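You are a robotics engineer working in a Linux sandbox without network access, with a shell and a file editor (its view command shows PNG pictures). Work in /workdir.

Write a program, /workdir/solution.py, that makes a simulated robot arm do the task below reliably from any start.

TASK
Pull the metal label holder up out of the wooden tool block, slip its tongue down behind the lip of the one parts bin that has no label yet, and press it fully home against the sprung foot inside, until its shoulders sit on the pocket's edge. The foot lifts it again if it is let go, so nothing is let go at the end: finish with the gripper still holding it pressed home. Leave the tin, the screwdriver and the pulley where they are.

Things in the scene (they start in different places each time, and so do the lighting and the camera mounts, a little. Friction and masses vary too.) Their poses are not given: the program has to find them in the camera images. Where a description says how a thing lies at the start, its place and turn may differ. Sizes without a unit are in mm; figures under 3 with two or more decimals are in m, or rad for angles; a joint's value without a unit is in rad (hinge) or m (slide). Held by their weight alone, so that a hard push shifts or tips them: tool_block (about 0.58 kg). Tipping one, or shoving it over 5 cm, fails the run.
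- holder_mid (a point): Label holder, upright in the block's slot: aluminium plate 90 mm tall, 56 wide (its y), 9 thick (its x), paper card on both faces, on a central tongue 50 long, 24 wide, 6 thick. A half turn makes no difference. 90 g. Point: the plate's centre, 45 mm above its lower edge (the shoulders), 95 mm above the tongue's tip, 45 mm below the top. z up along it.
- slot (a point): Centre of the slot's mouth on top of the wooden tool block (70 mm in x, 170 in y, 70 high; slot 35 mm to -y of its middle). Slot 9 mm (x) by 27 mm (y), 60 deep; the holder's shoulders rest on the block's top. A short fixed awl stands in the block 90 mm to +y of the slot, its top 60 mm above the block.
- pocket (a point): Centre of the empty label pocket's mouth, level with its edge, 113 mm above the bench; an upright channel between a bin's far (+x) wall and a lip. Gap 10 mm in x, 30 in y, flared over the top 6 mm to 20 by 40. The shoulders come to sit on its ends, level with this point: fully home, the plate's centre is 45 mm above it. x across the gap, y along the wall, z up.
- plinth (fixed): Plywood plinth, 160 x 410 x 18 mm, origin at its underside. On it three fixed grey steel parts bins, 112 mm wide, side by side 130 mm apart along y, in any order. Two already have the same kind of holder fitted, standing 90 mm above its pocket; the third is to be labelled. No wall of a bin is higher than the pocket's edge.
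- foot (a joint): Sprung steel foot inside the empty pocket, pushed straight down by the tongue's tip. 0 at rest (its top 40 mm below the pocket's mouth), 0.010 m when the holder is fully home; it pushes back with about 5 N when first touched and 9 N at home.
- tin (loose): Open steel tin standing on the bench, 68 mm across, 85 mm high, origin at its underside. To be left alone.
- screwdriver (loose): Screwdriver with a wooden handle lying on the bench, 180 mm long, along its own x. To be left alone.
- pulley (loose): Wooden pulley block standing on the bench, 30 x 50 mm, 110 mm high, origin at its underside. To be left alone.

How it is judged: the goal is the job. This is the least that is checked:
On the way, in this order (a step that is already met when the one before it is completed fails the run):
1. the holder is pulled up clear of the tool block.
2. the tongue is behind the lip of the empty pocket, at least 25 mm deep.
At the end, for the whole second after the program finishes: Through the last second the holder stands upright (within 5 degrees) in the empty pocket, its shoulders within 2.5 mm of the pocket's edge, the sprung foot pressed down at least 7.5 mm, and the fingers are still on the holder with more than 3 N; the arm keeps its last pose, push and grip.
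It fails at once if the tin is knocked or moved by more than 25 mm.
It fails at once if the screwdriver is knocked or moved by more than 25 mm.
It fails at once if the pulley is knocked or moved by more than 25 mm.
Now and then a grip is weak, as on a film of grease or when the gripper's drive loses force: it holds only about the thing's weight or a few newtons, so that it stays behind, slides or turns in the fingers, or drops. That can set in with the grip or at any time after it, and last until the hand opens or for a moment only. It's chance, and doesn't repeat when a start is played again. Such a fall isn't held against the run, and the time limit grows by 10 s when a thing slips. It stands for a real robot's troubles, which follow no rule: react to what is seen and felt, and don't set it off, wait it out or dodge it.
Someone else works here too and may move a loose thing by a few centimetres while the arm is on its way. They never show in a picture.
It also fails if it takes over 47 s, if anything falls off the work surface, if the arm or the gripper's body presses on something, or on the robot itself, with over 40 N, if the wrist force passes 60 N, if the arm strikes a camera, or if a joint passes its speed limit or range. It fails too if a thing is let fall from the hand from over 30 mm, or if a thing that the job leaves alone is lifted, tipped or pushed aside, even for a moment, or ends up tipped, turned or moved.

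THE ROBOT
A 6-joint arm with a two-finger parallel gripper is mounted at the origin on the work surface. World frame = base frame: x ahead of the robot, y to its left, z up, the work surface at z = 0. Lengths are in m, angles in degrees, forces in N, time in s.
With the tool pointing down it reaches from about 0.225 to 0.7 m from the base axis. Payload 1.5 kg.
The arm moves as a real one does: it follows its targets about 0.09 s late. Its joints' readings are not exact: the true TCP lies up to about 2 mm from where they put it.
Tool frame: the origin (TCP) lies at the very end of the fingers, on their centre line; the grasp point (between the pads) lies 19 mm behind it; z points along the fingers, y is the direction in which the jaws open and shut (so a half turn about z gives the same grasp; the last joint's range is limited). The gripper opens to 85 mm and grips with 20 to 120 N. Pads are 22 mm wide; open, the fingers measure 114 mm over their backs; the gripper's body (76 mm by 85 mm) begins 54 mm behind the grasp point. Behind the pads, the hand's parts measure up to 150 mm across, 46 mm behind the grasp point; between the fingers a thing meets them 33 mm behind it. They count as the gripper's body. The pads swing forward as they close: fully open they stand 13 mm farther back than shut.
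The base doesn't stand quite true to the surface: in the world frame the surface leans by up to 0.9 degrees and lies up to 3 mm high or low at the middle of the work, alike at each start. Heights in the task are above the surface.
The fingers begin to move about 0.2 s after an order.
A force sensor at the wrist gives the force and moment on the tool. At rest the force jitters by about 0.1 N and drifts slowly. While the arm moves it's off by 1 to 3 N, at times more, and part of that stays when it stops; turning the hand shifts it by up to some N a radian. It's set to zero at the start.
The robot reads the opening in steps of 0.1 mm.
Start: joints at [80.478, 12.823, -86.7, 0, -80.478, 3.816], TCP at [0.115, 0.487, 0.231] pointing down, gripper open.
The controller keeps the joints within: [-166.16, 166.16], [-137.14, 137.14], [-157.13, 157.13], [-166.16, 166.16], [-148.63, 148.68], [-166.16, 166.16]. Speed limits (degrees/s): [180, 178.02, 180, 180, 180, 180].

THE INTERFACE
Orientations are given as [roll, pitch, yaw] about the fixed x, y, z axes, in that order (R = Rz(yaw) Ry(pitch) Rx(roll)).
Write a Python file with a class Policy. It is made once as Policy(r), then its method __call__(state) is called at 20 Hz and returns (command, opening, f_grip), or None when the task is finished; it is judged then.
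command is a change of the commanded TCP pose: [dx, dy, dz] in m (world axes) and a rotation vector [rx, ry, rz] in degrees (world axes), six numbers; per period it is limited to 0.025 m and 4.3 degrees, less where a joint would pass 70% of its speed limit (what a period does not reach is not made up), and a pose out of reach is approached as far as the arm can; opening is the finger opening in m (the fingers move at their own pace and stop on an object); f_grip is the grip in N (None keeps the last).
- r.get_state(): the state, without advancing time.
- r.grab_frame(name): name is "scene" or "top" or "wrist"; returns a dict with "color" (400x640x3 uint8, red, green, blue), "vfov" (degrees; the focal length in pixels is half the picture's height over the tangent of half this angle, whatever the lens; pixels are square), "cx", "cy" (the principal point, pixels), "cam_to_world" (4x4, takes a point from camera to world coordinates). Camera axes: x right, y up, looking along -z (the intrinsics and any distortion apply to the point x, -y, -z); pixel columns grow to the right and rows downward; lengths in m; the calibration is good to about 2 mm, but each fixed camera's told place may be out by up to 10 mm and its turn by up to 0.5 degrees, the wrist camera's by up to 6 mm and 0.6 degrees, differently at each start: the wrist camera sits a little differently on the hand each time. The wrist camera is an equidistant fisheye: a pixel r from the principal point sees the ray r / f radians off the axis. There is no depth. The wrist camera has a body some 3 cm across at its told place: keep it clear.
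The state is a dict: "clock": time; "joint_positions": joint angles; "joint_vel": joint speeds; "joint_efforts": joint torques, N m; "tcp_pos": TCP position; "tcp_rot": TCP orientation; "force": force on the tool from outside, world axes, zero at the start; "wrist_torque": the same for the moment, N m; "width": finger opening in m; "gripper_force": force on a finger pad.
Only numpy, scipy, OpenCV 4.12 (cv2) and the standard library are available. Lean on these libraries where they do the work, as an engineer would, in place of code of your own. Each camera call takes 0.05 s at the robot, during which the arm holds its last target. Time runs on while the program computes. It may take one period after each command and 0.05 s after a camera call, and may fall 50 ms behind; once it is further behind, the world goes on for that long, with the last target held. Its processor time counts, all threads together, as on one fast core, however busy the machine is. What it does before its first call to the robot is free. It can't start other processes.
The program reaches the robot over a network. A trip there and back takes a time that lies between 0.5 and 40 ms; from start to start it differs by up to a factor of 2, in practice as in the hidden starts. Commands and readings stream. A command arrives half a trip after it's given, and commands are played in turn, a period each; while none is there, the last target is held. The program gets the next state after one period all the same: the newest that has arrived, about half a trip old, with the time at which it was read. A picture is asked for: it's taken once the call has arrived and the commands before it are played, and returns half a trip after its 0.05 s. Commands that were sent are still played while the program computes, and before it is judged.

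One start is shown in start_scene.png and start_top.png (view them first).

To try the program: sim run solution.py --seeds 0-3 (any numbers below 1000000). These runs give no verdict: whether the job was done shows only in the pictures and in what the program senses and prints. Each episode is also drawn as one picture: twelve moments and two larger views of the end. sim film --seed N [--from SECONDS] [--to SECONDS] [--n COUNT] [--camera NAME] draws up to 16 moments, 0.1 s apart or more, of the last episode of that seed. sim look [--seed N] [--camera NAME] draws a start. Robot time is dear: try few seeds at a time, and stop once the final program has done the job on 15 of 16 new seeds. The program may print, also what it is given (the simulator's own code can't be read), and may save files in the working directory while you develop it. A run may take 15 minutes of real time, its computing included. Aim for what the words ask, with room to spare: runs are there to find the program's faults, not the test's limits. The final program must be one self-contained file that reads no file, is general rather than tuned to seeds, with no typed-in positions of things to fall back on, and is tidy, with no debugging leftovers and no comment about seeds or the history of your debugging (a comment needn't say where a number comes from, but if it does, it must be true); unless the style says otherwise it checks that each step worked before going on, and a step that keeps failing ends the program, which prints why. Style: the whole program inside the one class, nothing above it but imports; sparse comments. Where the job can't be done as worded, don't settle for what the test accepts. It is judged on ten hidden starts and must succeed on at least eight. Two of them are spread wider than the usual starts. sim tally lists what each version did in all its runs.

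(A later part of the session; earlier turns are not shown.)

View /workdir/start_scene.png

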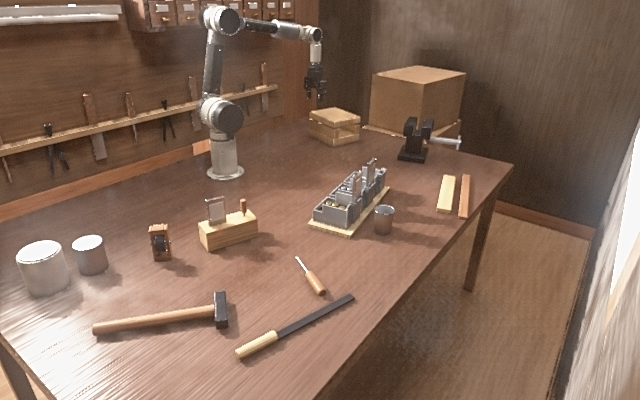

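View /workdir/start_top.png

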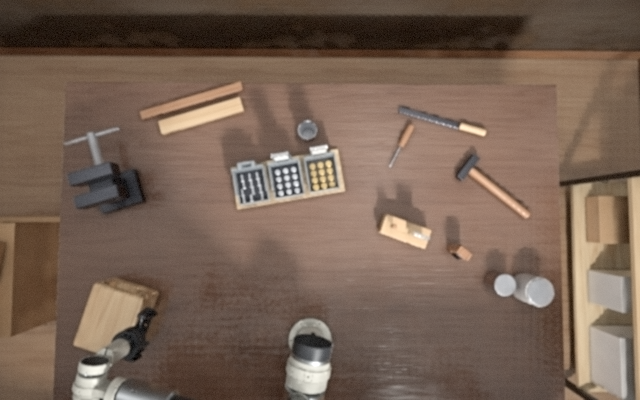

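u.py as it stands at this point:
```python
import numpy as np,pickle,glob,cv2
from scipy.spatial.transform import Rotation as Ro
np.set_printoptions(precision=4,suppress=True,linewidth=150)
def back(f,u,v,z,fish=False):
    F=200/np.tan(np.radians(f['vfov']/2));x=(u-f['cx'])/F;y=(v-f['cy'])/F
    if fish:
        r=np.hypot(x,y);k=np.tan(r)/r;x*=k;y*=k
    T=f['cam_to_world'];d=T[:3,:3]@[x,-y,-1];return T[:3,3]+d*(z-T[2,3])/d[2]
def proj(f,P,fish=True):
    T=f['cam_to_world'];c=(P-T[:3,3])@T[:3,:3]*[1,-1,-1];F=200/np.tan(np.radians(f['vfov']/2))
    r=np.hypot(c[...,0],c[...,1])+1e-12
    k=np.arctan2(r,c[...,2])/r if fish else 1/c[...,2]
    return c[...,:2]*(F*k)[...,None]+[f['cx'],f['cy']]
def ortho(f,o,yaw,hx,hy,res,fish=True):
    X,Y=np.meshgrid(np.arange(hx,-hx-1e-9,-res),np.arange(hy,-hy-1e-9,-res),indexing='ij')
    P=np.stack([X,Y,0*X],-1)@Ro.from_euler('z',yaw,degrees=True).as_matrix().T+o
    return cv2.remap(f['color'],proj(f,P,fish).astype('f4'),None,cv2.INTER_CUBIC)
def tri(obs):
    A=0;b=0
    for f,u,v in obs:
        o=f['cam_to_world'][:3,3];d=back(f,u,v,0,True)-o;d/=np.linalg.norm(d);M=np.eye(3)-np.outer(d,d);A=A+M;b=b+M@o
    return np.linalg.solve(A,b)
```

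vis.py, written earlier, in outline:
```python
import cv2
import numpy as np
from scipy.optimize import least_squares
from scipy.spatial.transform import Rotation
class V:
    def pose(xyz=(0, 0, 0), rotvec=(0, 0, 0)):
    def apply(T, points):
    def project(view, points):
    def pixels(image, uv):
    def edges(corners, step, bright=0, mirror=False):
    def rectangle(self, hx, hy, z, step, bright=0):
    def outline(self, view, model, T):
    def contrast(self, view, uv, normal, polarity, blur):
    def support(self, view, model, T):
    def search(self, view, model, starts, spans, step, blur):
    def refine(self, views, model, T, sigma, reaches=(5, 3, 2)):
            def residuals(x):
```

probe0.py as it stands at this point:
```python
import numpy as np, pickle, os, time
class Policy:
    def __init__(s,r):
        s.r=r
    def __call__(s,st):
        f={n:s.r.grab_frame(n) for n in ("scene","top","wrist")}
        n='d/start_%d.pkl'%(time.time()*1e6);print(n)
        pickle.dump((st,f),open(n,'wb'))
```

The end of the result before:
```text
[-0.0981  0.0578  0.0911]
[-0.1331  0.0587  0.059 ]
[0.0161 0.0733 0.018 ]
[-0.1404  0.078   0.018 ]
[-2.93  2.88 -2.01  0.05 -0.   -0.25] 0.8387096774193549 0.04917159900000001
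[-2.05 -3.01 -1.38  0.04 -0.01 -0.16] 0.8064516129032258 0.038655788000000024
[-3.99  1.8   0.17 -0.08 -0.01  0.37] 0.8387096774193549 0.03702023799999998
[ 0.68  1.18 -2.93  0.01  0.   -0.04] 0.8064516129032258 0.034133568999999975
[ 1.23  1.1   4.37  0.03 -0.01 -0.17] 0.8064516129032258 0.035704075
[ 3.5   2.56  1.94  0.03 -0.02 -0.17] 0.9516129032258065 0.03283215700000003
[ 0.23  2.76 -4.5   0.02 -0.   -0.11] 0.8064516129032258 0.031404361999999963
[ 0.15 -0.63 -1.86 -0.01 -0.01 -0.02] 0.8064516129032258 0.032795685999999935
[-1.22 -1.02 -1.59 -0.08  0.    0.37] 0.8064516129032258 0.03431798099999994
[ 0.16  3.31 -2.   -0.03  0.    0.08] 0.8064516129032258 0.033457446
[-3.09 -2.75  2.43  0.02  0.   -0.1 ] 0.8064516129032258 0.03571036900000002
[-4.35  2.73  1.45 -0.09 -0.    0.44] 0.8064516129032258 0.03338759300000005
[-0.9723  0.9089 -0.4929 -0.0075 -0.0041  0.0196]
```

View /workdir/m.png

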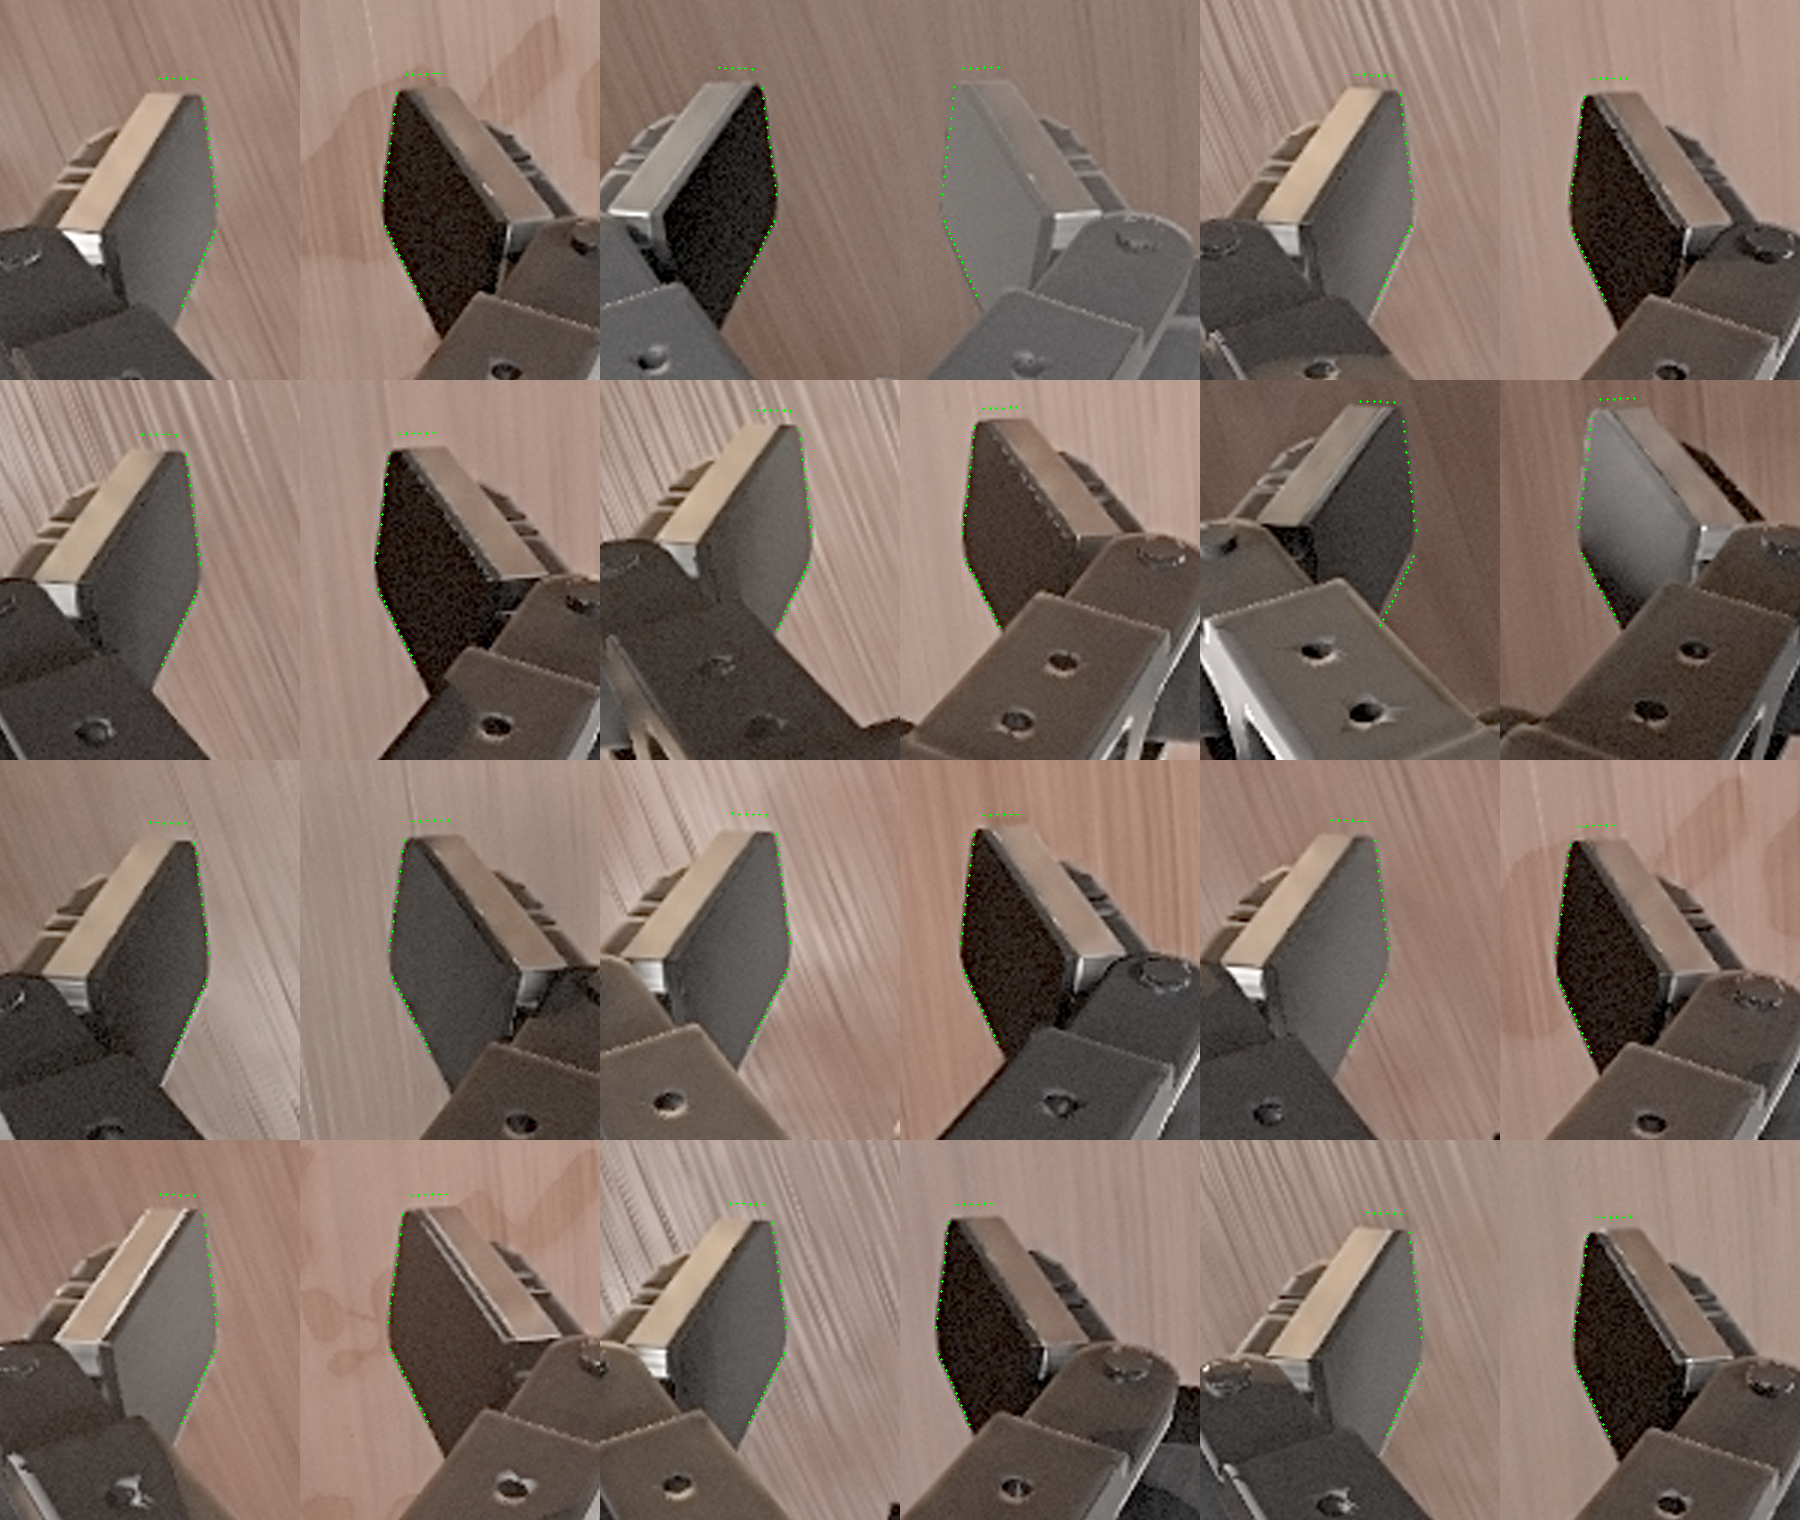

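```bash
cd /workdir; cat >> u.py <<'E'
def TT(st):
  T=np.eye(4);T[:3,:3]=Ro.from_euler('xyz',st['tcp_rot'],degrees=True).as_matrix();T[:3,3]=st['tcp_pos'];return T
def draw(v,w,items,k=2):
  im=cv2.resize(w['color'][...,::-1],None,fx=k,fy=k,interpolation=cv2.INTER_CUBIC)
  for (m,T),c in zip(items,[(0,255,0),(0,0,255),(255,0,0),(255,0,255)]):
    for p in v.outline(w,m,T)[0]: cv2.circle(im,((p+.5)*k-.5).round().astype(int),1,c,-1)
  return im
def grid(ims,n,name='m.png'):
  ims=ims+[0*ims[0]]*(-len(ims)%n);cv2.imwrite(name,np.vstack([np.hstack(ims[i:i+n]) for i in range(0,len(ims),n)]))
E
cat > t2.py <<'E'
from u import *
from vis import *
import time
v=V();inv=np.linalg.inv
names='xn xni zn yo yi zs xf xfi zf yf px0 px1 py pyi'.split()
g0=np.array([-133,-130,59,56,53,91,-5,-9,107,56,-11,11,30,20.])
def E(c,n,b=0,m=False):
    L=np.linalg.norm(np.subtract(*c));return v.edges(c,L/n,b,m)
def model(g,k=None):
    xn,xni,zn,yo,yi,zs,xf,xfi,zf,yf,px0,px1,py,pyi=g
    b=np.vstack([E([(xn,52,zn),(xn,-52,zn)],10),E([(xni,-50,zn),(xni,50,zn)],10,1),E([(-15,yo,zs),(-92,yo,zs)],8,0,1),E([(-92,yi,zs),(-15,yi,zs)],8,1,1),
      E([(xf,36,zf),(xf,54,zf)],3,0,1),E([(xfi,52,zf),(xfi,36,zf)],3,1,1)])
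    M=[b+[0,y,0,0,0,0,0] for y in(-.13,0,.13)]
    if k is not None:
        M.append(np.vstack([E([(px1,-28,113),(px1,28,113)],14),E([(px0,28,113),(px0,-28,113)],14,1),E([(9,py,113),(-3,py,113)],5,0,1),E([(-8,pyi,113),(8,pyi,113)],6,1,1)])+[0,k*.13,0,0,0,0,0])
    return np.vstack(M)
pads=np.vstack([v.edges([(8,42.7,-13),(-9,42.7,-13)],1.5,mirror=True),v.edges([(-11,42.7,-15),(-11,42.7,-32)],1.5,mirror=True),v.edges([(9.2,43.2,-13),(9.2,49,-13)],1,mirror=True)])
D=[];ims=[]
for s,k in zip(range(1,7),(0,1,-1,0,1,1)):
    p,b,fr,_=pickle.load(open(f'd/t{s}.pkl','rb'))
    W=[dict(f,fisheye=True,hand=TT(st)) for st,f in fr];M=inv(W[0]['hand'])@W[0]['cam_to_world']
    H=[dict(w,cam_to_world=M) for w in W]
    T=v.search(H[0],pads,[np.eye(4)],(.009,.009,.007),.001,2)
    C=v.refine(H[:3],pads,T,[.004]*3+[.003,.003,.006])
    for w in W: w['hand']=w['cam_to_world']@inv(M); w['cam_to_world']=w['hand']@inv(C)@M
    t=time.process_time()
    T=v.search(W[2],model(g0),[v.pose([*p[:2],0],[0,0,p[2]+a])@v.pose([.062,0,0]) for a in np.radians(np.arange(-9,9.1,1.5))],(.04,.04,0),.002,1.5)
    T=v.refine(W[2:3],model(g0),T,[.005]*3+[.005,.005,.03]);print(s,v.support(W[2],model(g0),T),time.process_time()-t,T[:3,3])
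    D.append(dict(W=W,M=M,C=C,T=T,k=k,H=H))
x=np.r_[g0,np.zeros(12*6)]
def un(x,i):
    y=x[14+12*i:][:12];d=D[i];return d['T']@v.pose(y[:3]/1e3,y[3:6]/1e3),inv(d['C'])@d['M']@v.pose(y[6:9]/1e3,y[9:]/1e3)
for reach in(4,3,2,2):
    ms=[]
    for i,d in enumerate(D):
        T,M=un(x,i)
        for w in d['W'][1:6]:
            w['cam_to_world']=w['hand']@M;uv,n,wt=v.match(w,model(x[:14],d['k']),T,reach);ms.append((i,w,uv,n,wt*(uv[:,1]<260)*(uv[:,1]>3)*(abs(uv[:,0]-320)<310)))
    def res(x):
        r=[];mm={k:model(x[:14],k)[:,:3] for k in(-1,0,1)}
        for i,w,uv,n,wt in ms:
            T,M=un(x,i);w['cam_to_world']=w['hand']@M;r.append(wt*((v.project(w,v.apply(T,mm[D[i]['k']]))-uv)*n).sum(1))
        return np.concatenate(r+[x[14:]/30])
    o=least_squares(res,x,loss='cauchy',f_scale=.5,max_nfev=12);x=o.x;res(x);print(np.median(abs(o.fun)),dict(zip(names,x[:14].round(1).tolist())))
for i,d in enumerate(D):
    T,M=un(x,i);e=lambda T:np.r_[T[:3,3]*1e3,Ro.from_matrix(T[:3,:3]).as_rotvec(degrees=True)].round(2)
    H=[dict(w,cam_to_world=M) for w in d['H']]
    print(e(T),e(inv(d['T'])@T),e(inv(d['M'])@M),'pads',e(v.refine(H[:4],pads,np.eye(4),[.004]*3+[.003,.003,.006],(8,4,2))))
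    w=d['W'][4-d['k']];ims.append(draw(v,w,[(model(x[:14],d['k']),T)],4)[160:1120,960:1600])
grid(ims,3)
E
OMP_NUM_THREADS=1 python3 t2.py
```

View /workdir/m.png

```text
1 0.875 0.46376475400000006 [ 0.6011  0.1496 -0.0017]
2 0.9739583333333334 0.42173052599999994 [ 0.626   0.1616 -0.0016]
3 1.0 0.4443507630000001 [ 0.5586  0.1363 -0.0014]
4 1.0 0.49618147499999976 [0.5887 0.0058 0.0001]
5 0.8854166666666666 0.507107655 [ 0.6633  0.0761 -0.0006]
6 0.8333333333333334 0.43929235899999997 [ 0.6674  0.0629 -0.0015]
0.15996633526954818 {'xn': -132.5, 'xni': -127.9, 'zn': 63.6, 'yo': 56.2, 'yi': 51.7, 'zs': 93.1, 'xf': -4.4, 'xfi': -9.7, 'zf': 107.7, 'yf': 56.0, 'px0': -11.3, 'px1': 12.2, 'py': 30.2, 'pyi': 19.7}
0.12409969818382974 {'xn': -132.4, 'xni': -127.8, 'zn': 64.0, 'yo': 56.2, 'yi': 51.7, 'zs': 93.1, 'xf': -4.3, 'xfi': -9.6, 'zf': 107.9, 'yf': 56.0, 'px0': -11.1, 'px1': 12.3, 'py': 30.2, 'pyi': 19.7}
0.10993553193867418 {'xn': -131.7, 'xni': -127.1, 'zn': 64.0, 'yo': 56.2, 'yi': 51.7, 'zs': 93.1, 'xf': -3.7, 'xfi': -9.1, 'zf': 107.7, 'yf': 57.7, 'px0': -10.6, 'px1': 12.9, 'py': 30.2, 'pyi': 19.7}
0.10871876114590893 {'xn': -131.7, 'xni': -127.2, 'zn': 64.0, 'yo': 56.2, 'yi': 51.7, 'zs': 93.1, 'xf': -3.7, 'xfi': -9.1, 'zf': 107.6, 'yf': 56.7, 'px0': -10.6, 'px1': 12.9, 'py': 30.2, 'pyi': 19.7}
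[600.67 148.85  -0.46  -0.43  -0.06  11.21] [-0.61 -0.65  1.24  0.27  0.04 -0.62] [ 4.37  1.08  2.59  0.25  0.25 -0.99] pads [-0.21  0.05 -2.57 -0.04 -0.03  0.69]
[625.1  161.32  -9.11  -0.39   0.12 -10.41] [-0.81 -0.41 -7.47 -0.12  0.04 -0.77] [ 0.    6.59 -3.21 -0.11  0.52 -0.52] pads [ 0.73  0.16  5.4  -0.06 -0.05  0.79]
[558.79 134.42  -0.65  -0.34  -0.12   1.98] [ 0.06 -1.89  0.73 -0.31 -0.08 -0.83] [-0.51 -0.96 -0.04  0.27  0.09 -0.9 ] pads [-0.16 -0.06 -2.26 -0.06 -0.04  0.61]
[588.58   4.41   1.67  -0.34  -0.04 -10.72] [ 0.11 -1.43  1.61 -0.09  0.01 -0.79] [ 0.65 -4.01  8.29  0.25  0.34 -1.18] pads [-0.1   0.19 -3.77 -0.04 -0.02  0.65]
[662.81  74.74  -2.3   -0.3    0.33  -5.57] [-0.33 -1.41 -1.75 -0.07 -0.04 -0.92] [-1.1  -2.61  2.82 -0.34  0.36 -0.58] pads [ 1.6   0.08 -0.99 -0.09 -0.05  0.56]
[666.87  60.85  -3.99  -0.34  -0.32  -3.28] [-0.49 -2.1  -2.5  -0.36 -0.06 -0.78] [-1.47  0.29 -5.39  0.42  0.25 -1.02] pads [-0.56  0.1   1.28 -0.08 -0.04  0.69]
```

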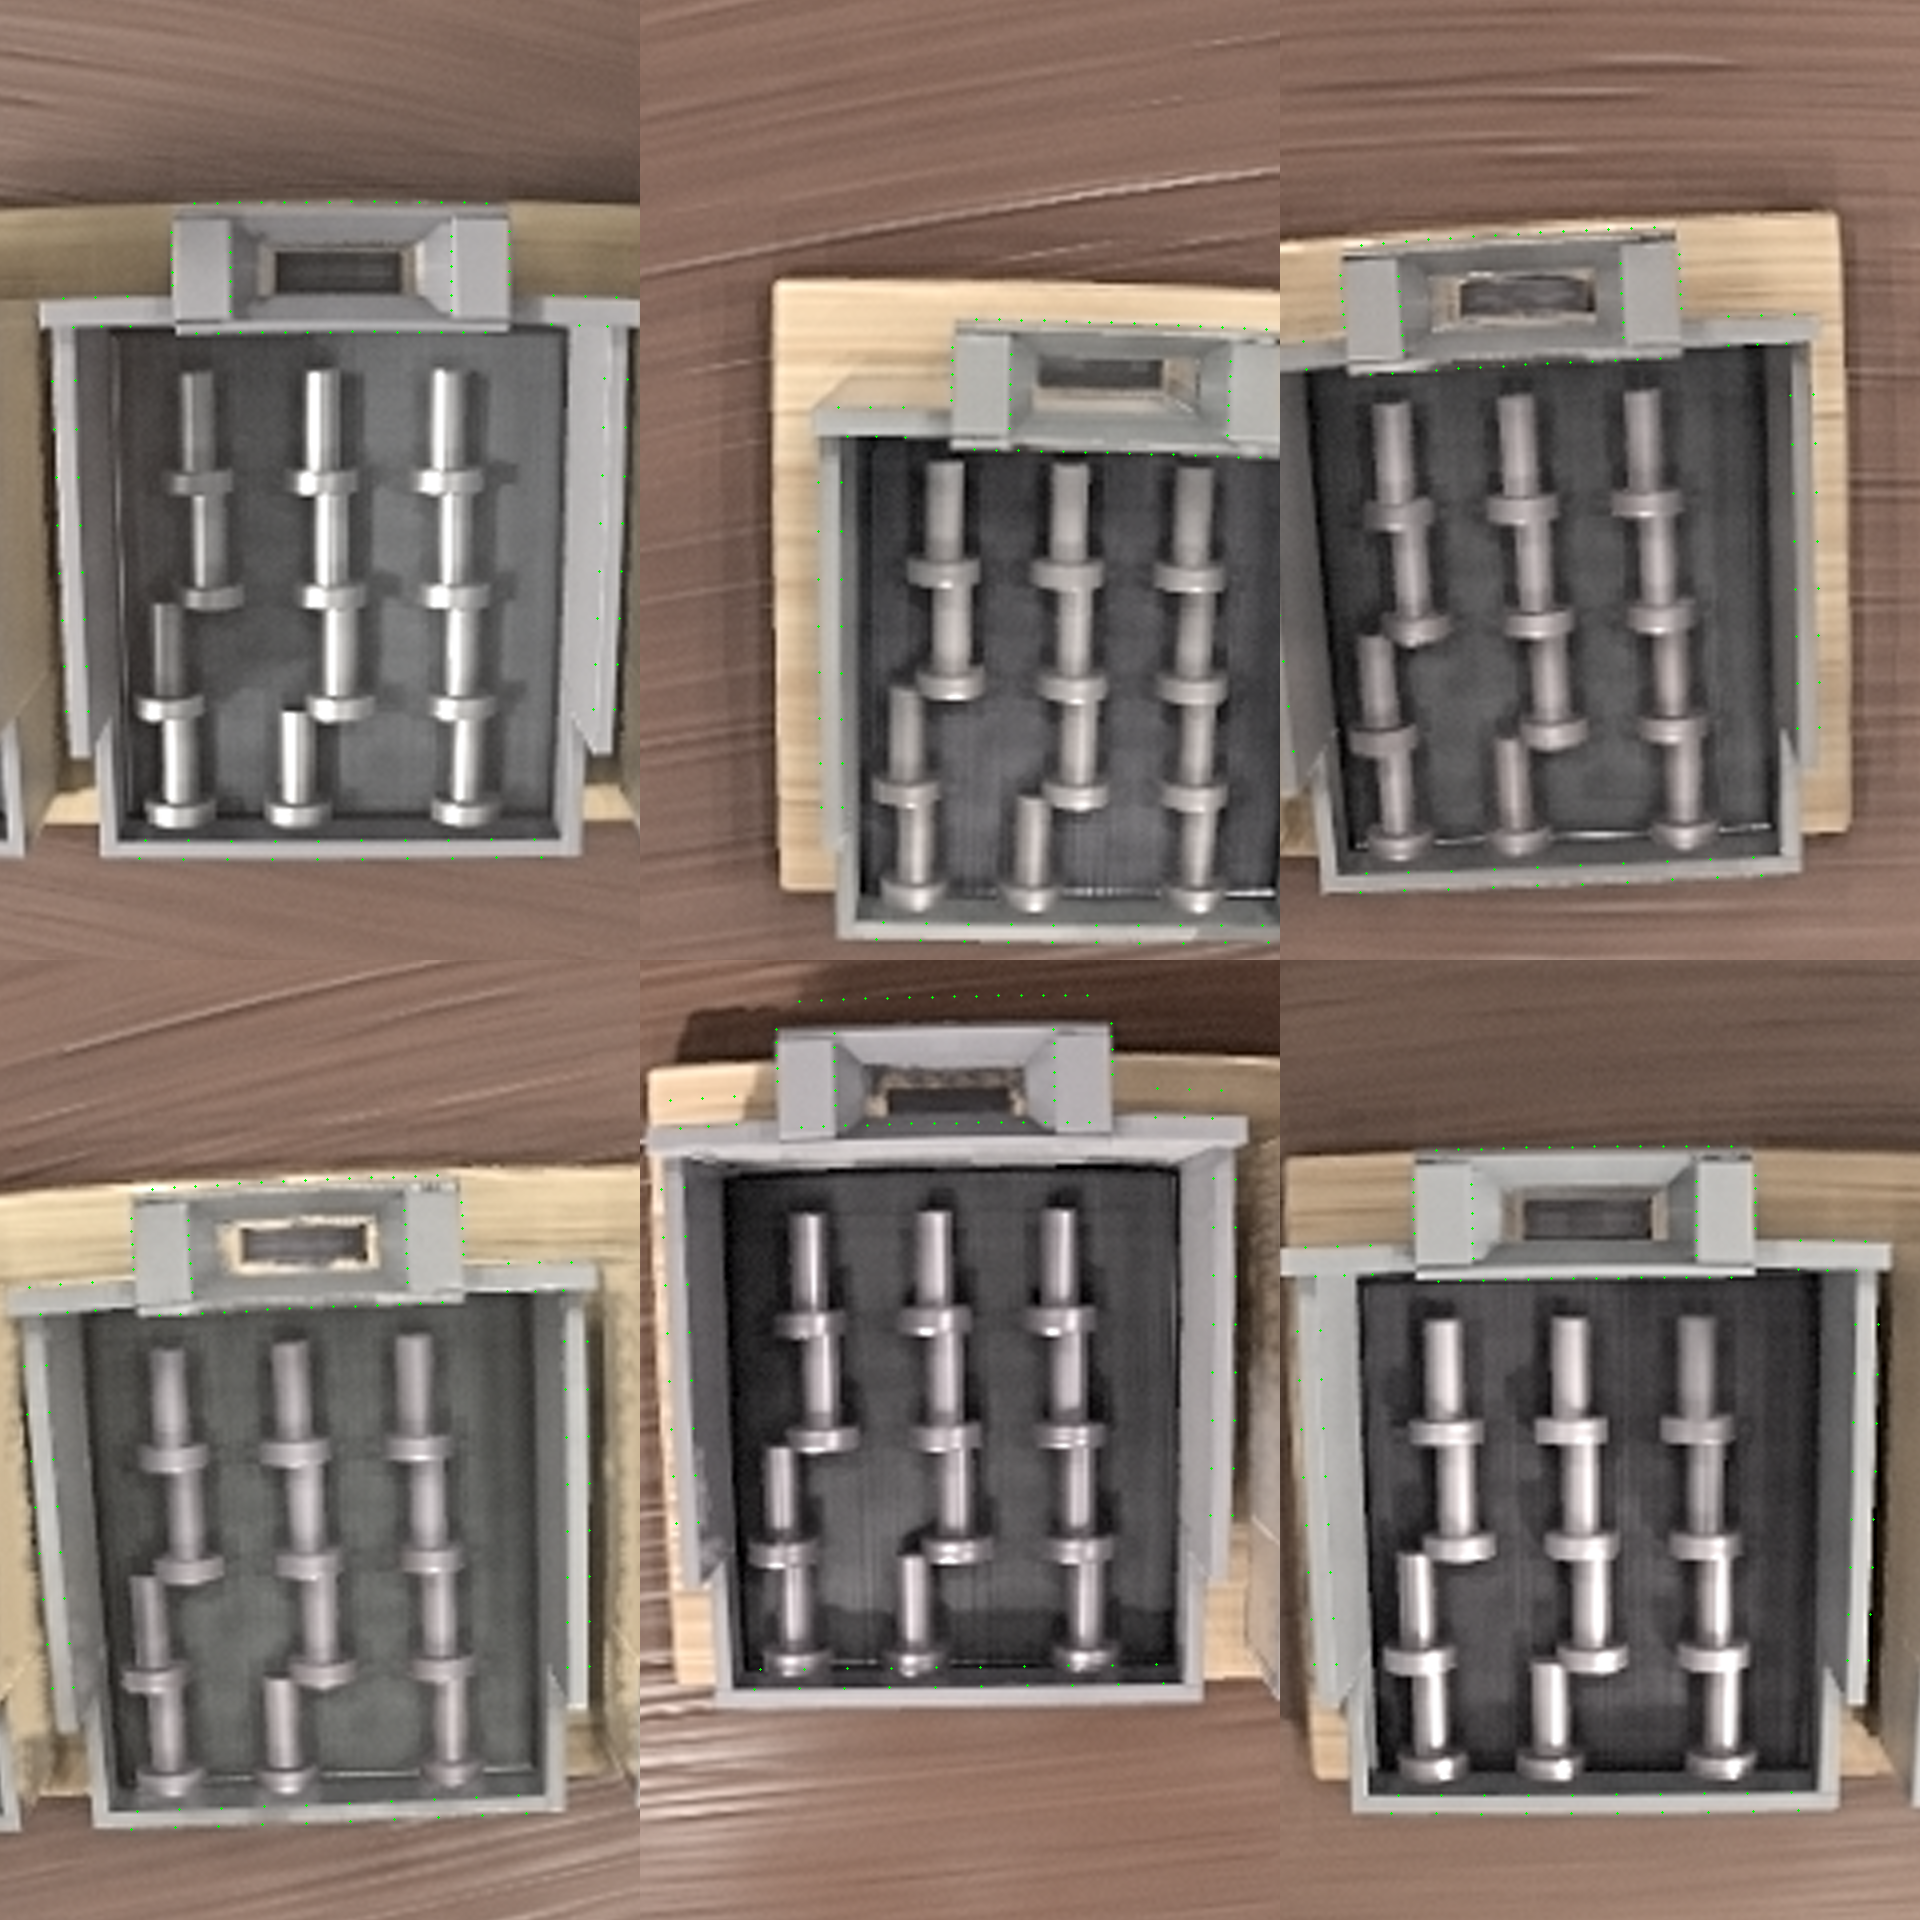

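```bash
cd /workdir; cat > head.py <<'E'
import cv2
import numpy as np
from scipy.ndimage import gaussian_filter1d
from scipy.optimize import least_squares
from scipy.spatial.transform import Rotation


class Policy:
    """Poses are 4x4 matrices in m, models are drawn in mm. The hand's frame is the tool's, turned so that z
    points up; the holder's origin lies between its shoulders, so that it is the pocket's pose when home."""

    OPEN = .085
    GRIP = 80
    GRIP_HEIGHT = .050  # TCP above the shoulders
    TONGUE = .050
    FLIP = np.diag([1., -1, -1, 1])

    class Failure(Exception):
        pass

    def __init__(self, r):
        cv2.setNumThreads(1)
        self.r = r
        self.build_models()
        self.opening, self.grip = self.OPEN, self.GRIP
        self.steps = self.job()

    def __call__(self, state):
        self.state = state
        try:
            command = next(self.steps)
        except StopIteration:
            return None
        except self.Failure as reason:
            print("Stopped:", reason)
            return None
        return command, self.opening, self.grip

    # The job

    def job(self):
        plinth, block = self.survey()
        self.calibrate()
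        yield from self.find_pocket(plinth)
        holder = yield from self.find_holder(block)
        yield from self.move(holder @ self.pose((0, 0, .11)))
        self.look()
        yield from self.move(holder @ self.pose((0, 0, self.GRIP_HEIGHT)), speed=.06)
        self.look()
        self.opening = 0
        yield from self.wait(20)
        self.look()
        self.held = self.pose((0, 0, -self.GRIP_HEIGHT))
        yield from self.move(holder @ self.pose((0, 0, .175)), speed=.12)
        self.look()
        yield from self.move(self.pocket @ self.pose((0, 0, .12)), via=self.route())
        self.look()
        zero = self.state["force"]
        for i in range(120):
            yield np.array([0, 0, -.001 if i < 62 else -.0003, 0, 0, 0])
            if np.linalg.norm(self.state["force"] - zero) > 18:
                break
        yield from self.wait(20)
        self.look()

    def find_pocket(self, plinth):
        yield from self.move(plinth @ self.pose((-.02, 0, .26)), speed=.35)
        view = self.look()
        row, place = self.fit_row(view, plinth)
        pocket = row @ self.pose((0, place, 0))
        yield from self.move(self.level(pocket) @ self.pose((-.05, 0, .12)))
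        self.pocket, self.place = self.fit_pocket(self.look(), pocket, place), place

    def find_holder(self, block):
        yield from self.move(block @ self.pose((-.05, 0, .25)), speed=.3)
        slot = self.fit_block(self.look(), block)
        yield from self.move(slot @ self.pose((-.03, 0, .125)))
        return self.fit_standing(self.look(), slot)

    def route(self):
        start = (np.linalg.inv(self.pocket) @ self.hand())[:3, 3]
        end = np.sign(start[1]) * .2 - self.place
        return [self.apply(self.pocket, np.array(p)) for p in ((-.06, end, .13), (-.06, 0, .13))]

    # Motion

    def hand(self):
        turn = Rotation.from_euler("xyz", self.state["tcp_rot"], degrees=True)
        return self.pose(self.state["tcp_pos"], turn.as_rotvec()) @ self.FLIP

    def error(self, target):
        hand = self.hand()
        turn = Rotation.from_matrix(target[:3, :3] @ hand[:3, :3].T)
        return np.r_[target[:3, 3] - hand[:3, 3], turn.as_rotvec(degrees=True)]

    def wait(self, periods):
        for _ in range(periods):
            yield np.zeros(6)

    def move(self, target, via=(), speed=.25):
        points = np.array([self.state["tcp_pos"], *via, target[:3, 3]])
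        along = np.r_[0, np.linalg.norm(np.diff(points, axis=0), axis=1).cumsum()]
        turn = self.error(target)[3:]
        n = int(20 * max(along[-1] / speed, np.linalg.norm(turn) / 50, 1.8 * along[-1] ** .5)) + 1
        share = np.pad((1 - np.cos(np.linspace(0, np.pi, n + 1))) / 2, 2, "edge")
        path = np.column_stack([np.interp(share * along[-1], along, p) for p in points.T] + [np.outer(share, turn)])
        yield from np.diff(gaussian_filter1d(path, 2, axis=0, mode="nearest", radius=2), axis=0)
        yield from self.wait(5)

    # Finding things

    def build_models(self):
        edges = self.edges
        self.pads = np.vstack([edges([(8, 42.7, 13), (-9, 42.7, 13)], 1.5, mirror=True),
                               edges([(-11, 42.7, 15), (-11, 42.7, 32)], 1.5, mirror=True),
                               edges([(9.2, 43.2, 13), (9.2, 49, 13)], 1, mirror=True)])
        self.bin = np.vstack([edges([(-133, 52, -49), (-133, -52, -49)], 10),
                              edges([(-128.4, -50, -49), (-128.4, 50, -49)], 10, 1),
                              edges([(-15, 56.2, -20), (-92, 56.2, -20)], 10, mirror=True),
                              edges([(-92, 51.7, -20), (-15, 51.7, -20)], 10, 1, mirror=True),
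                              edges([(-4.8, 36, -6), (-4.8, 54, -6)], 4, mirror=True),
                              edges([(-10.2, 52, -6), (-10.2, 36, -6)], 4, 1, mirror=True)])
        self.row = np.vstack([self.bin + [0, y, 0, 0, 0, 0, 0] for y in (-.13, 0, .13)])
        self.mouth = np.vstack([edges([(11.7, -28, 0), (11.7, 28, 0)], 2.5),
                                edges([(-11.7, 28, 0), (-11.7, -28, 0)], 2.5, 1),
                                edges([(9, 30.2, 0), (-3, 30.2, 0)], 1.5, mirror=True),
                                edges([(-8, 19.7, 0), (8, 19.7, 0)], 1.5, 1, mirror=True)])
        self.block = self.rectangle(35, 85, 0, 5, 1) + [0, .035, 0, 0, 0, 0, 0]
        self.top = np.vstack([edges([(4.6, -25, 90), (4.6, 25, 90)], 2.5),
                              edges([(-4.6, 25, 90), (-4.6, -25, 90)], 2.5),
                              edges([(4.5, 28.1, 90), (-4.5, 28.1, 90)], 1, mirror=True)])

    def survey(self):
        """Rough poses of the plinth and the tool block on the bench, from the top camera."""
        view = dict(self.r.grab_frame("top"), fisheye=False)
        grid = np.moveaxis(np.mgrid[.1:.9:.004, -.7:.7:.004, 0:1][..., 0], 0, -1)
        reachable = (np.linalg.norm(grid, axis=2) < .76) & (grid[..., 0] > .2)
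        grey = np.log(self.pixels(view["color"], self.project(view, grid + [0, 0, .05])).mean(2) + 10)
        busy = np.minimum(cv2.morphologyEx(grey, cv2.MORPH_GRADIENT, np.ones((3, 3))) / .4, 1)
        plinth = self.best_patch(busy, grid, reachable, .083, .205, "plinth")
        local = abs(self.apply(np.linalg.inv(plinth), grid))
        free = reachable & ((local[..., 0] > .1) | (local[..., 1] > .22))
        wood = self.pixels(view["color"], self.project(view, grid + [0, 0, .07])) @ [1, .5, -.5]
        return plinth, self.best_patch(np.log(np.maximum(wood, 10)), grid, free, .035, .085, "tool block")

    def best_patch(self, feature, grid, allowed, hx, hy, name):
        cell, border = grid[1, 0, 0] - grid[0, 0, 0], .018
        n = int((np.hypot(hx, hy) + border) / cell) + 1
        a, b = np.mgrid[-n:n + 1, -n:n + 1] * cell
        best, best_score = None, .12
        for yaw in np.radians(np.arange(-75, 76, 3)):
            u = abs(a * np.cos(yaw) + b * np.sin(yaw)) - hx
            v = abs(b * np.cos(yaw) - a * np.sin(yaw)) - hy
            core, wide, long = (np.clip(.5 - (u - du) / cell, 0, 1) * np.clip(.5 - (v - dv) / cell, 0, 1)
                                for du, dv in ((0, 0), (border, 0), (0, border)))
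            kernel = core / core.sum() - sum(rim / rim.sum() for rim in (wide - core, long - core)) / 2
            score = allowed * cv2.filter2D(feature.astype(np.float32), -1, kernel.astype(np.float32))
            if score.max() > best_score:
                best, best_score = self.pose(grid.reshape(-1, 3)[score.argmax()], (0, 0, yaw)), score.max()
        if best is None:
            raise self.Failure(f"the top camera does not show the {name}")
        return best

    def calibrate(self):
        """Finds how the wrist camera sits on the hand from the outline of the open pads."""
        frame = self.r.grab_frame("wrist")
        self.told_mount = np.linalg.inv(self.hand()) @ frame["cam_to_world"]
        view = dict(frame, fisheye=True, cam_to_world=self.told_mount)
        pads = self.search(view, self.pads, [np.eye(4)], (.009, .009, .007), .001, 2)
        pads = self.refine([view], self.pads, pads, [.004] * 3 + [.003, .003, .006])
        self.mount = np.linalg.inv(pads) @ self.told_mount

    def look(self):
        frame = self.r.grab_frame("wrist")
        hand = frame["cam_to_world"] @ np.linalg.inv(self.told_mount)
        return dict(frame, fisheye=True, hand=hand, cam_to_world=hand @ self.mount)

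    def turned(self, T, span, step, axis=(0, 0, 1)):
        return [T @ self.pose(rotvec=np.radians(a) * np.array(axis)) for a in np.arange(-span, span + step / 2, step)]

    def level(self, T):
        return self.pose(T[:3, 3], (0, 0, np.arctan2(T[1, 0], T[0, 0])))

    def fit_row(self, view, plinth):
        starts = [T @ self.pose((.062, 0, .113)) for T in self.turned(plinth, 10, 2)]
        row = self.search(view, self.row[::2], starts, (.045, .045, 0), .0025, 2)
        row = self.search(view, self.row, self.turned(row, 1.5, .75), (.008, .003, .005), .0015, 1.2)
        row = self.refine([view], self.row, row, [.005] * 3 + [.005, .005, .03])
        emptiness = {}
        for place in (-.13, 0, .13):
            pocket = row @ self.pose((0, place, 0))
            label = self.search(view, self.top, [pocket], (.003, .003, .002), .001, 1.2)
            emptiness[place] = self.support(view, self.mouth, pocket) - 2 * self.support(view, self.top, label)
        print(emptiness)
        return row, max(emptiness, key=emptiness.get)

    def fit_pocket(self, view, guess, place):
        model = np.vstack([self.mouth, self.bin])
        pocket = self.search(view, model, self.turned(guess, 2, 1), (.012, .009, .003), .0015, 1.2)
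        return self.refine([view], np.vstack([self.mouth, self.row - [0, place, 0, 0, 0, 0, 0]]), pocket, [.005] * 3 + [.005, .005, .03], (3, 2, 2))

    def fit_block(self, view, block):
        model = np.vstack([self.block, self.top])
        starts = [T @ self.pose((0, -.035, .07)) for T in self.turned(block, 15, 3)]
        slot = self.search(view, self.block[::2], starts, (.06, .06, 0), .003, 2)
        return self.refine([view], self.block, slot, [.005, .005, .003, 1e-4, 1e-4, .05])

    def fit_standing(self, view, guess):
        slot = self.search(view, self.block[::2], self.turned(guess, 12, 3), (.05, .05, 0), .003, 2)
        slot = self.refine([view], self.block, slot, [.005, .005, .003, 1e-4, 1e-4, .05])
        holder = self.search(view, self.top, self.turned(slot, 8, 2), (.005, .004, .003), .001, 1.2)
        holder = self.refine([view], self.top, holder, [.005, .005, .002, 1e-4, 1e-4, .05], (3, 2))
        self.slot = slot
        return holder

    # Edge models and fitting

E
cat > dbg.py <<'E'


import pickle, time
Base = Policy
class Policy(Base):
    def __init__(s, r):
        s.log = []; s.views = []; s.fits = []
        super().__init__(r)
    def __call__(s, st):
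        try: o = super().__call__(st)
        except Exception:
            import traceback; print(traceback.format_exc()); o = None
        g = s.steps; names = []
        while hasattr(g, 'gi_code'): names.append(g.gi_code.co_name); g = g.gi_yieldfrom
        s.log.append(dict(st, cmd=o, ph='/'.join(names[1:])))
        if o is None or (st['clock'] > 46 and len(s.log) % 20 == 0):
            n = 'd/start_%d.pkl' % (time.time() * 1e6); print(n)
            pickle.dump(dict(log=s.log, views=[{k: v for k, v in w.items() if isinstance(k, str)} for w in s.views], fits=s.fits,
                             attrs={k: v for k, v in vars(s).items() if isinstance(v, (np.ndarray, float, int))}), open(n, 'wb'))
        return o
    def look(s):
        w = super().look(); w['t'] = s.state['clock']; w['i'] = len(s.views); w['ph'] = s.log[-1]['ph'] if s.log else ''; s.views.append(w); return w
    def refine(s, views, model, *a, **k):
        T = super().refine(views, model, *a, **k); w = views[0] if isinstance(views, list) else views
        s.fits.append((w.get('i'), model, T, s.support(w, model, T))); return T
E
cat > go.sh <<'E'
cat solution.py dbg.py $2 > dev.py
sim run dev.py --seeds $1 > o.txt; grep -v "drawn\|d/start\|printed" o.txt
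python3 - <<'P'
import re,os
for blk in re.split(r'(?m)^seed ',open('o.txt').read())[1:]:
    n=re.findall(r'd/start_\d+.pkl',blk)
    if n: os.rename(n[-1],'d/r%s.pkl'%re.match(r'\d+',blk)[0])
P
E
(cat head.py; sed -n '8,$p' vis.py) > solution.py
cat >> u.py <<'E'
inv=np.linalg.inv
e=lambda T:np.r_[T[:3,3]*1e3,Ro.from_matrix(T[:3,:3]).as_rotvec(degrees=True)].round(2)
E
cat > t3.py <<'E'
from u import *
from solution import Policy
class R:
    def grab_frame(s,n): return s.f
ims=[]
for s in range(1,7):
    p,b,fr,_=pickle.load(open(f'd/t{s}.pkl','rb'));r=R();v=Policy(r);v.state,r.f=fr[0];v.calibrate()
    W=[]
    for st,r.f in fr: W.append(v.look())
    row,pl=v.fit_row(W[2],v.pose([*p[:2],0],[0,0,p[2]]));w=W[4-round(pl/.13)];g=row@v.pose((0,pl,0))
    P=v.fit_pocket(w,g,pl);print(s,e(P),e(inv(g)@P),v.support(W[2],v.row,row),v.support(w,v.mouth,P))
    S=v.fit_block(W[6],v.pose([*b[:2],0],[0,0,b[2]]));H=v.fit_standing(W[7],S);print('  ',e(S),e(inv(S)@v.slot),e(inv(v.slot)@H),v.support(W[7],v.block,v.slot),v.support(W[7],v.top,H))
    ims+=[draw(v,w,[(v.mouth,P),(v.bin,P)],3)[150:600,720:1200],draw(v,W[7],[(v.top,H),(v.block,v.slot)],3)[250:700,720:1200]]
grid(ims,4)
E
python3 t3.py
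```

View /workdir/m.png

```text
{-0.13: np.float64(-1.4878048780487805), 0: np.float64(0.2918418839360808), 0.13: np.float64(-1.4390243902439024)}
1 [600.6  150.8  109.28  -0.44   0.06  11.96] [ 0.17 -0.26 -0.08 -0.07  0.08  0.03] 0.8761904761904762 0.8780487804878049
   [ 472.14 -356.     69.38   -0.      0.    -10.7 ] [ 0.05 -0.18 -0.13 -0.    0.   -0.01] [-0.36  0.83 -1.61 -0.   -0.   -0.53] 0.96875 1.0
{-0.13: np.float64(-1.3658536585365852), 0: np.float64(-1.3170731707317072), 0.13: np.float64(0.33263246425567705)}
2 [649.77 290.23 107.79  -0.75  -0.03  -9.37] [ 2.19 -0.08  0.01 -0.14  0.01  0.04] 0.9904761904761905 1.0
   [ 522.85 -213.4    68.46   -0.      0.     -7.07] [ 2.08  1.59  6.91 -0.    0.   -0.09] [ 0.51 -2.91  4.99 -0.   -0.   -0.24] 0.8645833333333334 0.9655172413793104
{-0.13: np.float64(0.31034482758620685), 0: np.float64(-1.5731707317073171), 0.13: np.float64(-1.3780487804878048)}
3 [563.12   6.54 109.91  -0.2    0.09   2.85] [-1.8  -0.34  0.36 -0.06  0.08  0.03] 1.0 1.0
   [ 520.   -225.19   70.54   -0.      0.    -24.92] [ 0.41 -0.33 -0.13 -0.    0.    0.03] [-0.99  1.05 -5.74  0.   -0.    0.38] 0.96875 1.0
{-0.13: np.float64(-1.5731707317073171), 0: np.float64(0.29394449116904964), 0.13: np.float64(-1.548780487804878)}
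4 [589.18   6.24 110.34  -0.37   0.09  -9.77] [ 0.26 -0.3  -0.03 -0.1   0.1   0.03] 0.9952380952380953 1.0
   [ 593.2  -378.38   69.58    0.     -0.     11.25] [ 0.21 -0.16 -0.17  0.   -0.    0.02] [-0.47  0.56 -5.45  0.   -0.   -0.2 ] 0.96875 1.0
{-0.13: np.float64(-1.6829268292682926), 0: np.float64(-1.6585365853658536), 0.13: np.float64(0.18797308662741802)}
5 [671.28 206.53 109.39  -0.4   -0.38  -4.62] [ 1.76 -0.19  0.33 -0.04 -0.21  0.01] 0.9142857142857143 0.8902439024390244
   [ 556.93 -338.61   70.75   -0.      0.      3.62] [-0.   -0.07 -0.33 -0.    0.   -0.06] [-0.29  1.17 -4.21 -0.   -0.   -0.43] 0.96875 1.0
{-0.13: np.float64(-1.5121951219512195), 0: np.float64(-1.451219512195122), 0.13: np.float64(0.10681244743481921)}
6 [673.98 192.78 108.87  -0.33  -0.02  -2.28] [ 2.37 -0.31 -0.58 -0.12  0.07  0.05] 0.8857142857142857 0.8780487804878049
   [ 555.28 -369.66   70.91   -0.      0.      7.39] [ 0.24 -0.27 -0.3  -0.    0.   -0.03] [-0.75  0.65 -6.85  0.   -0.   -0.37] 0.9583333333333334 1.0
```

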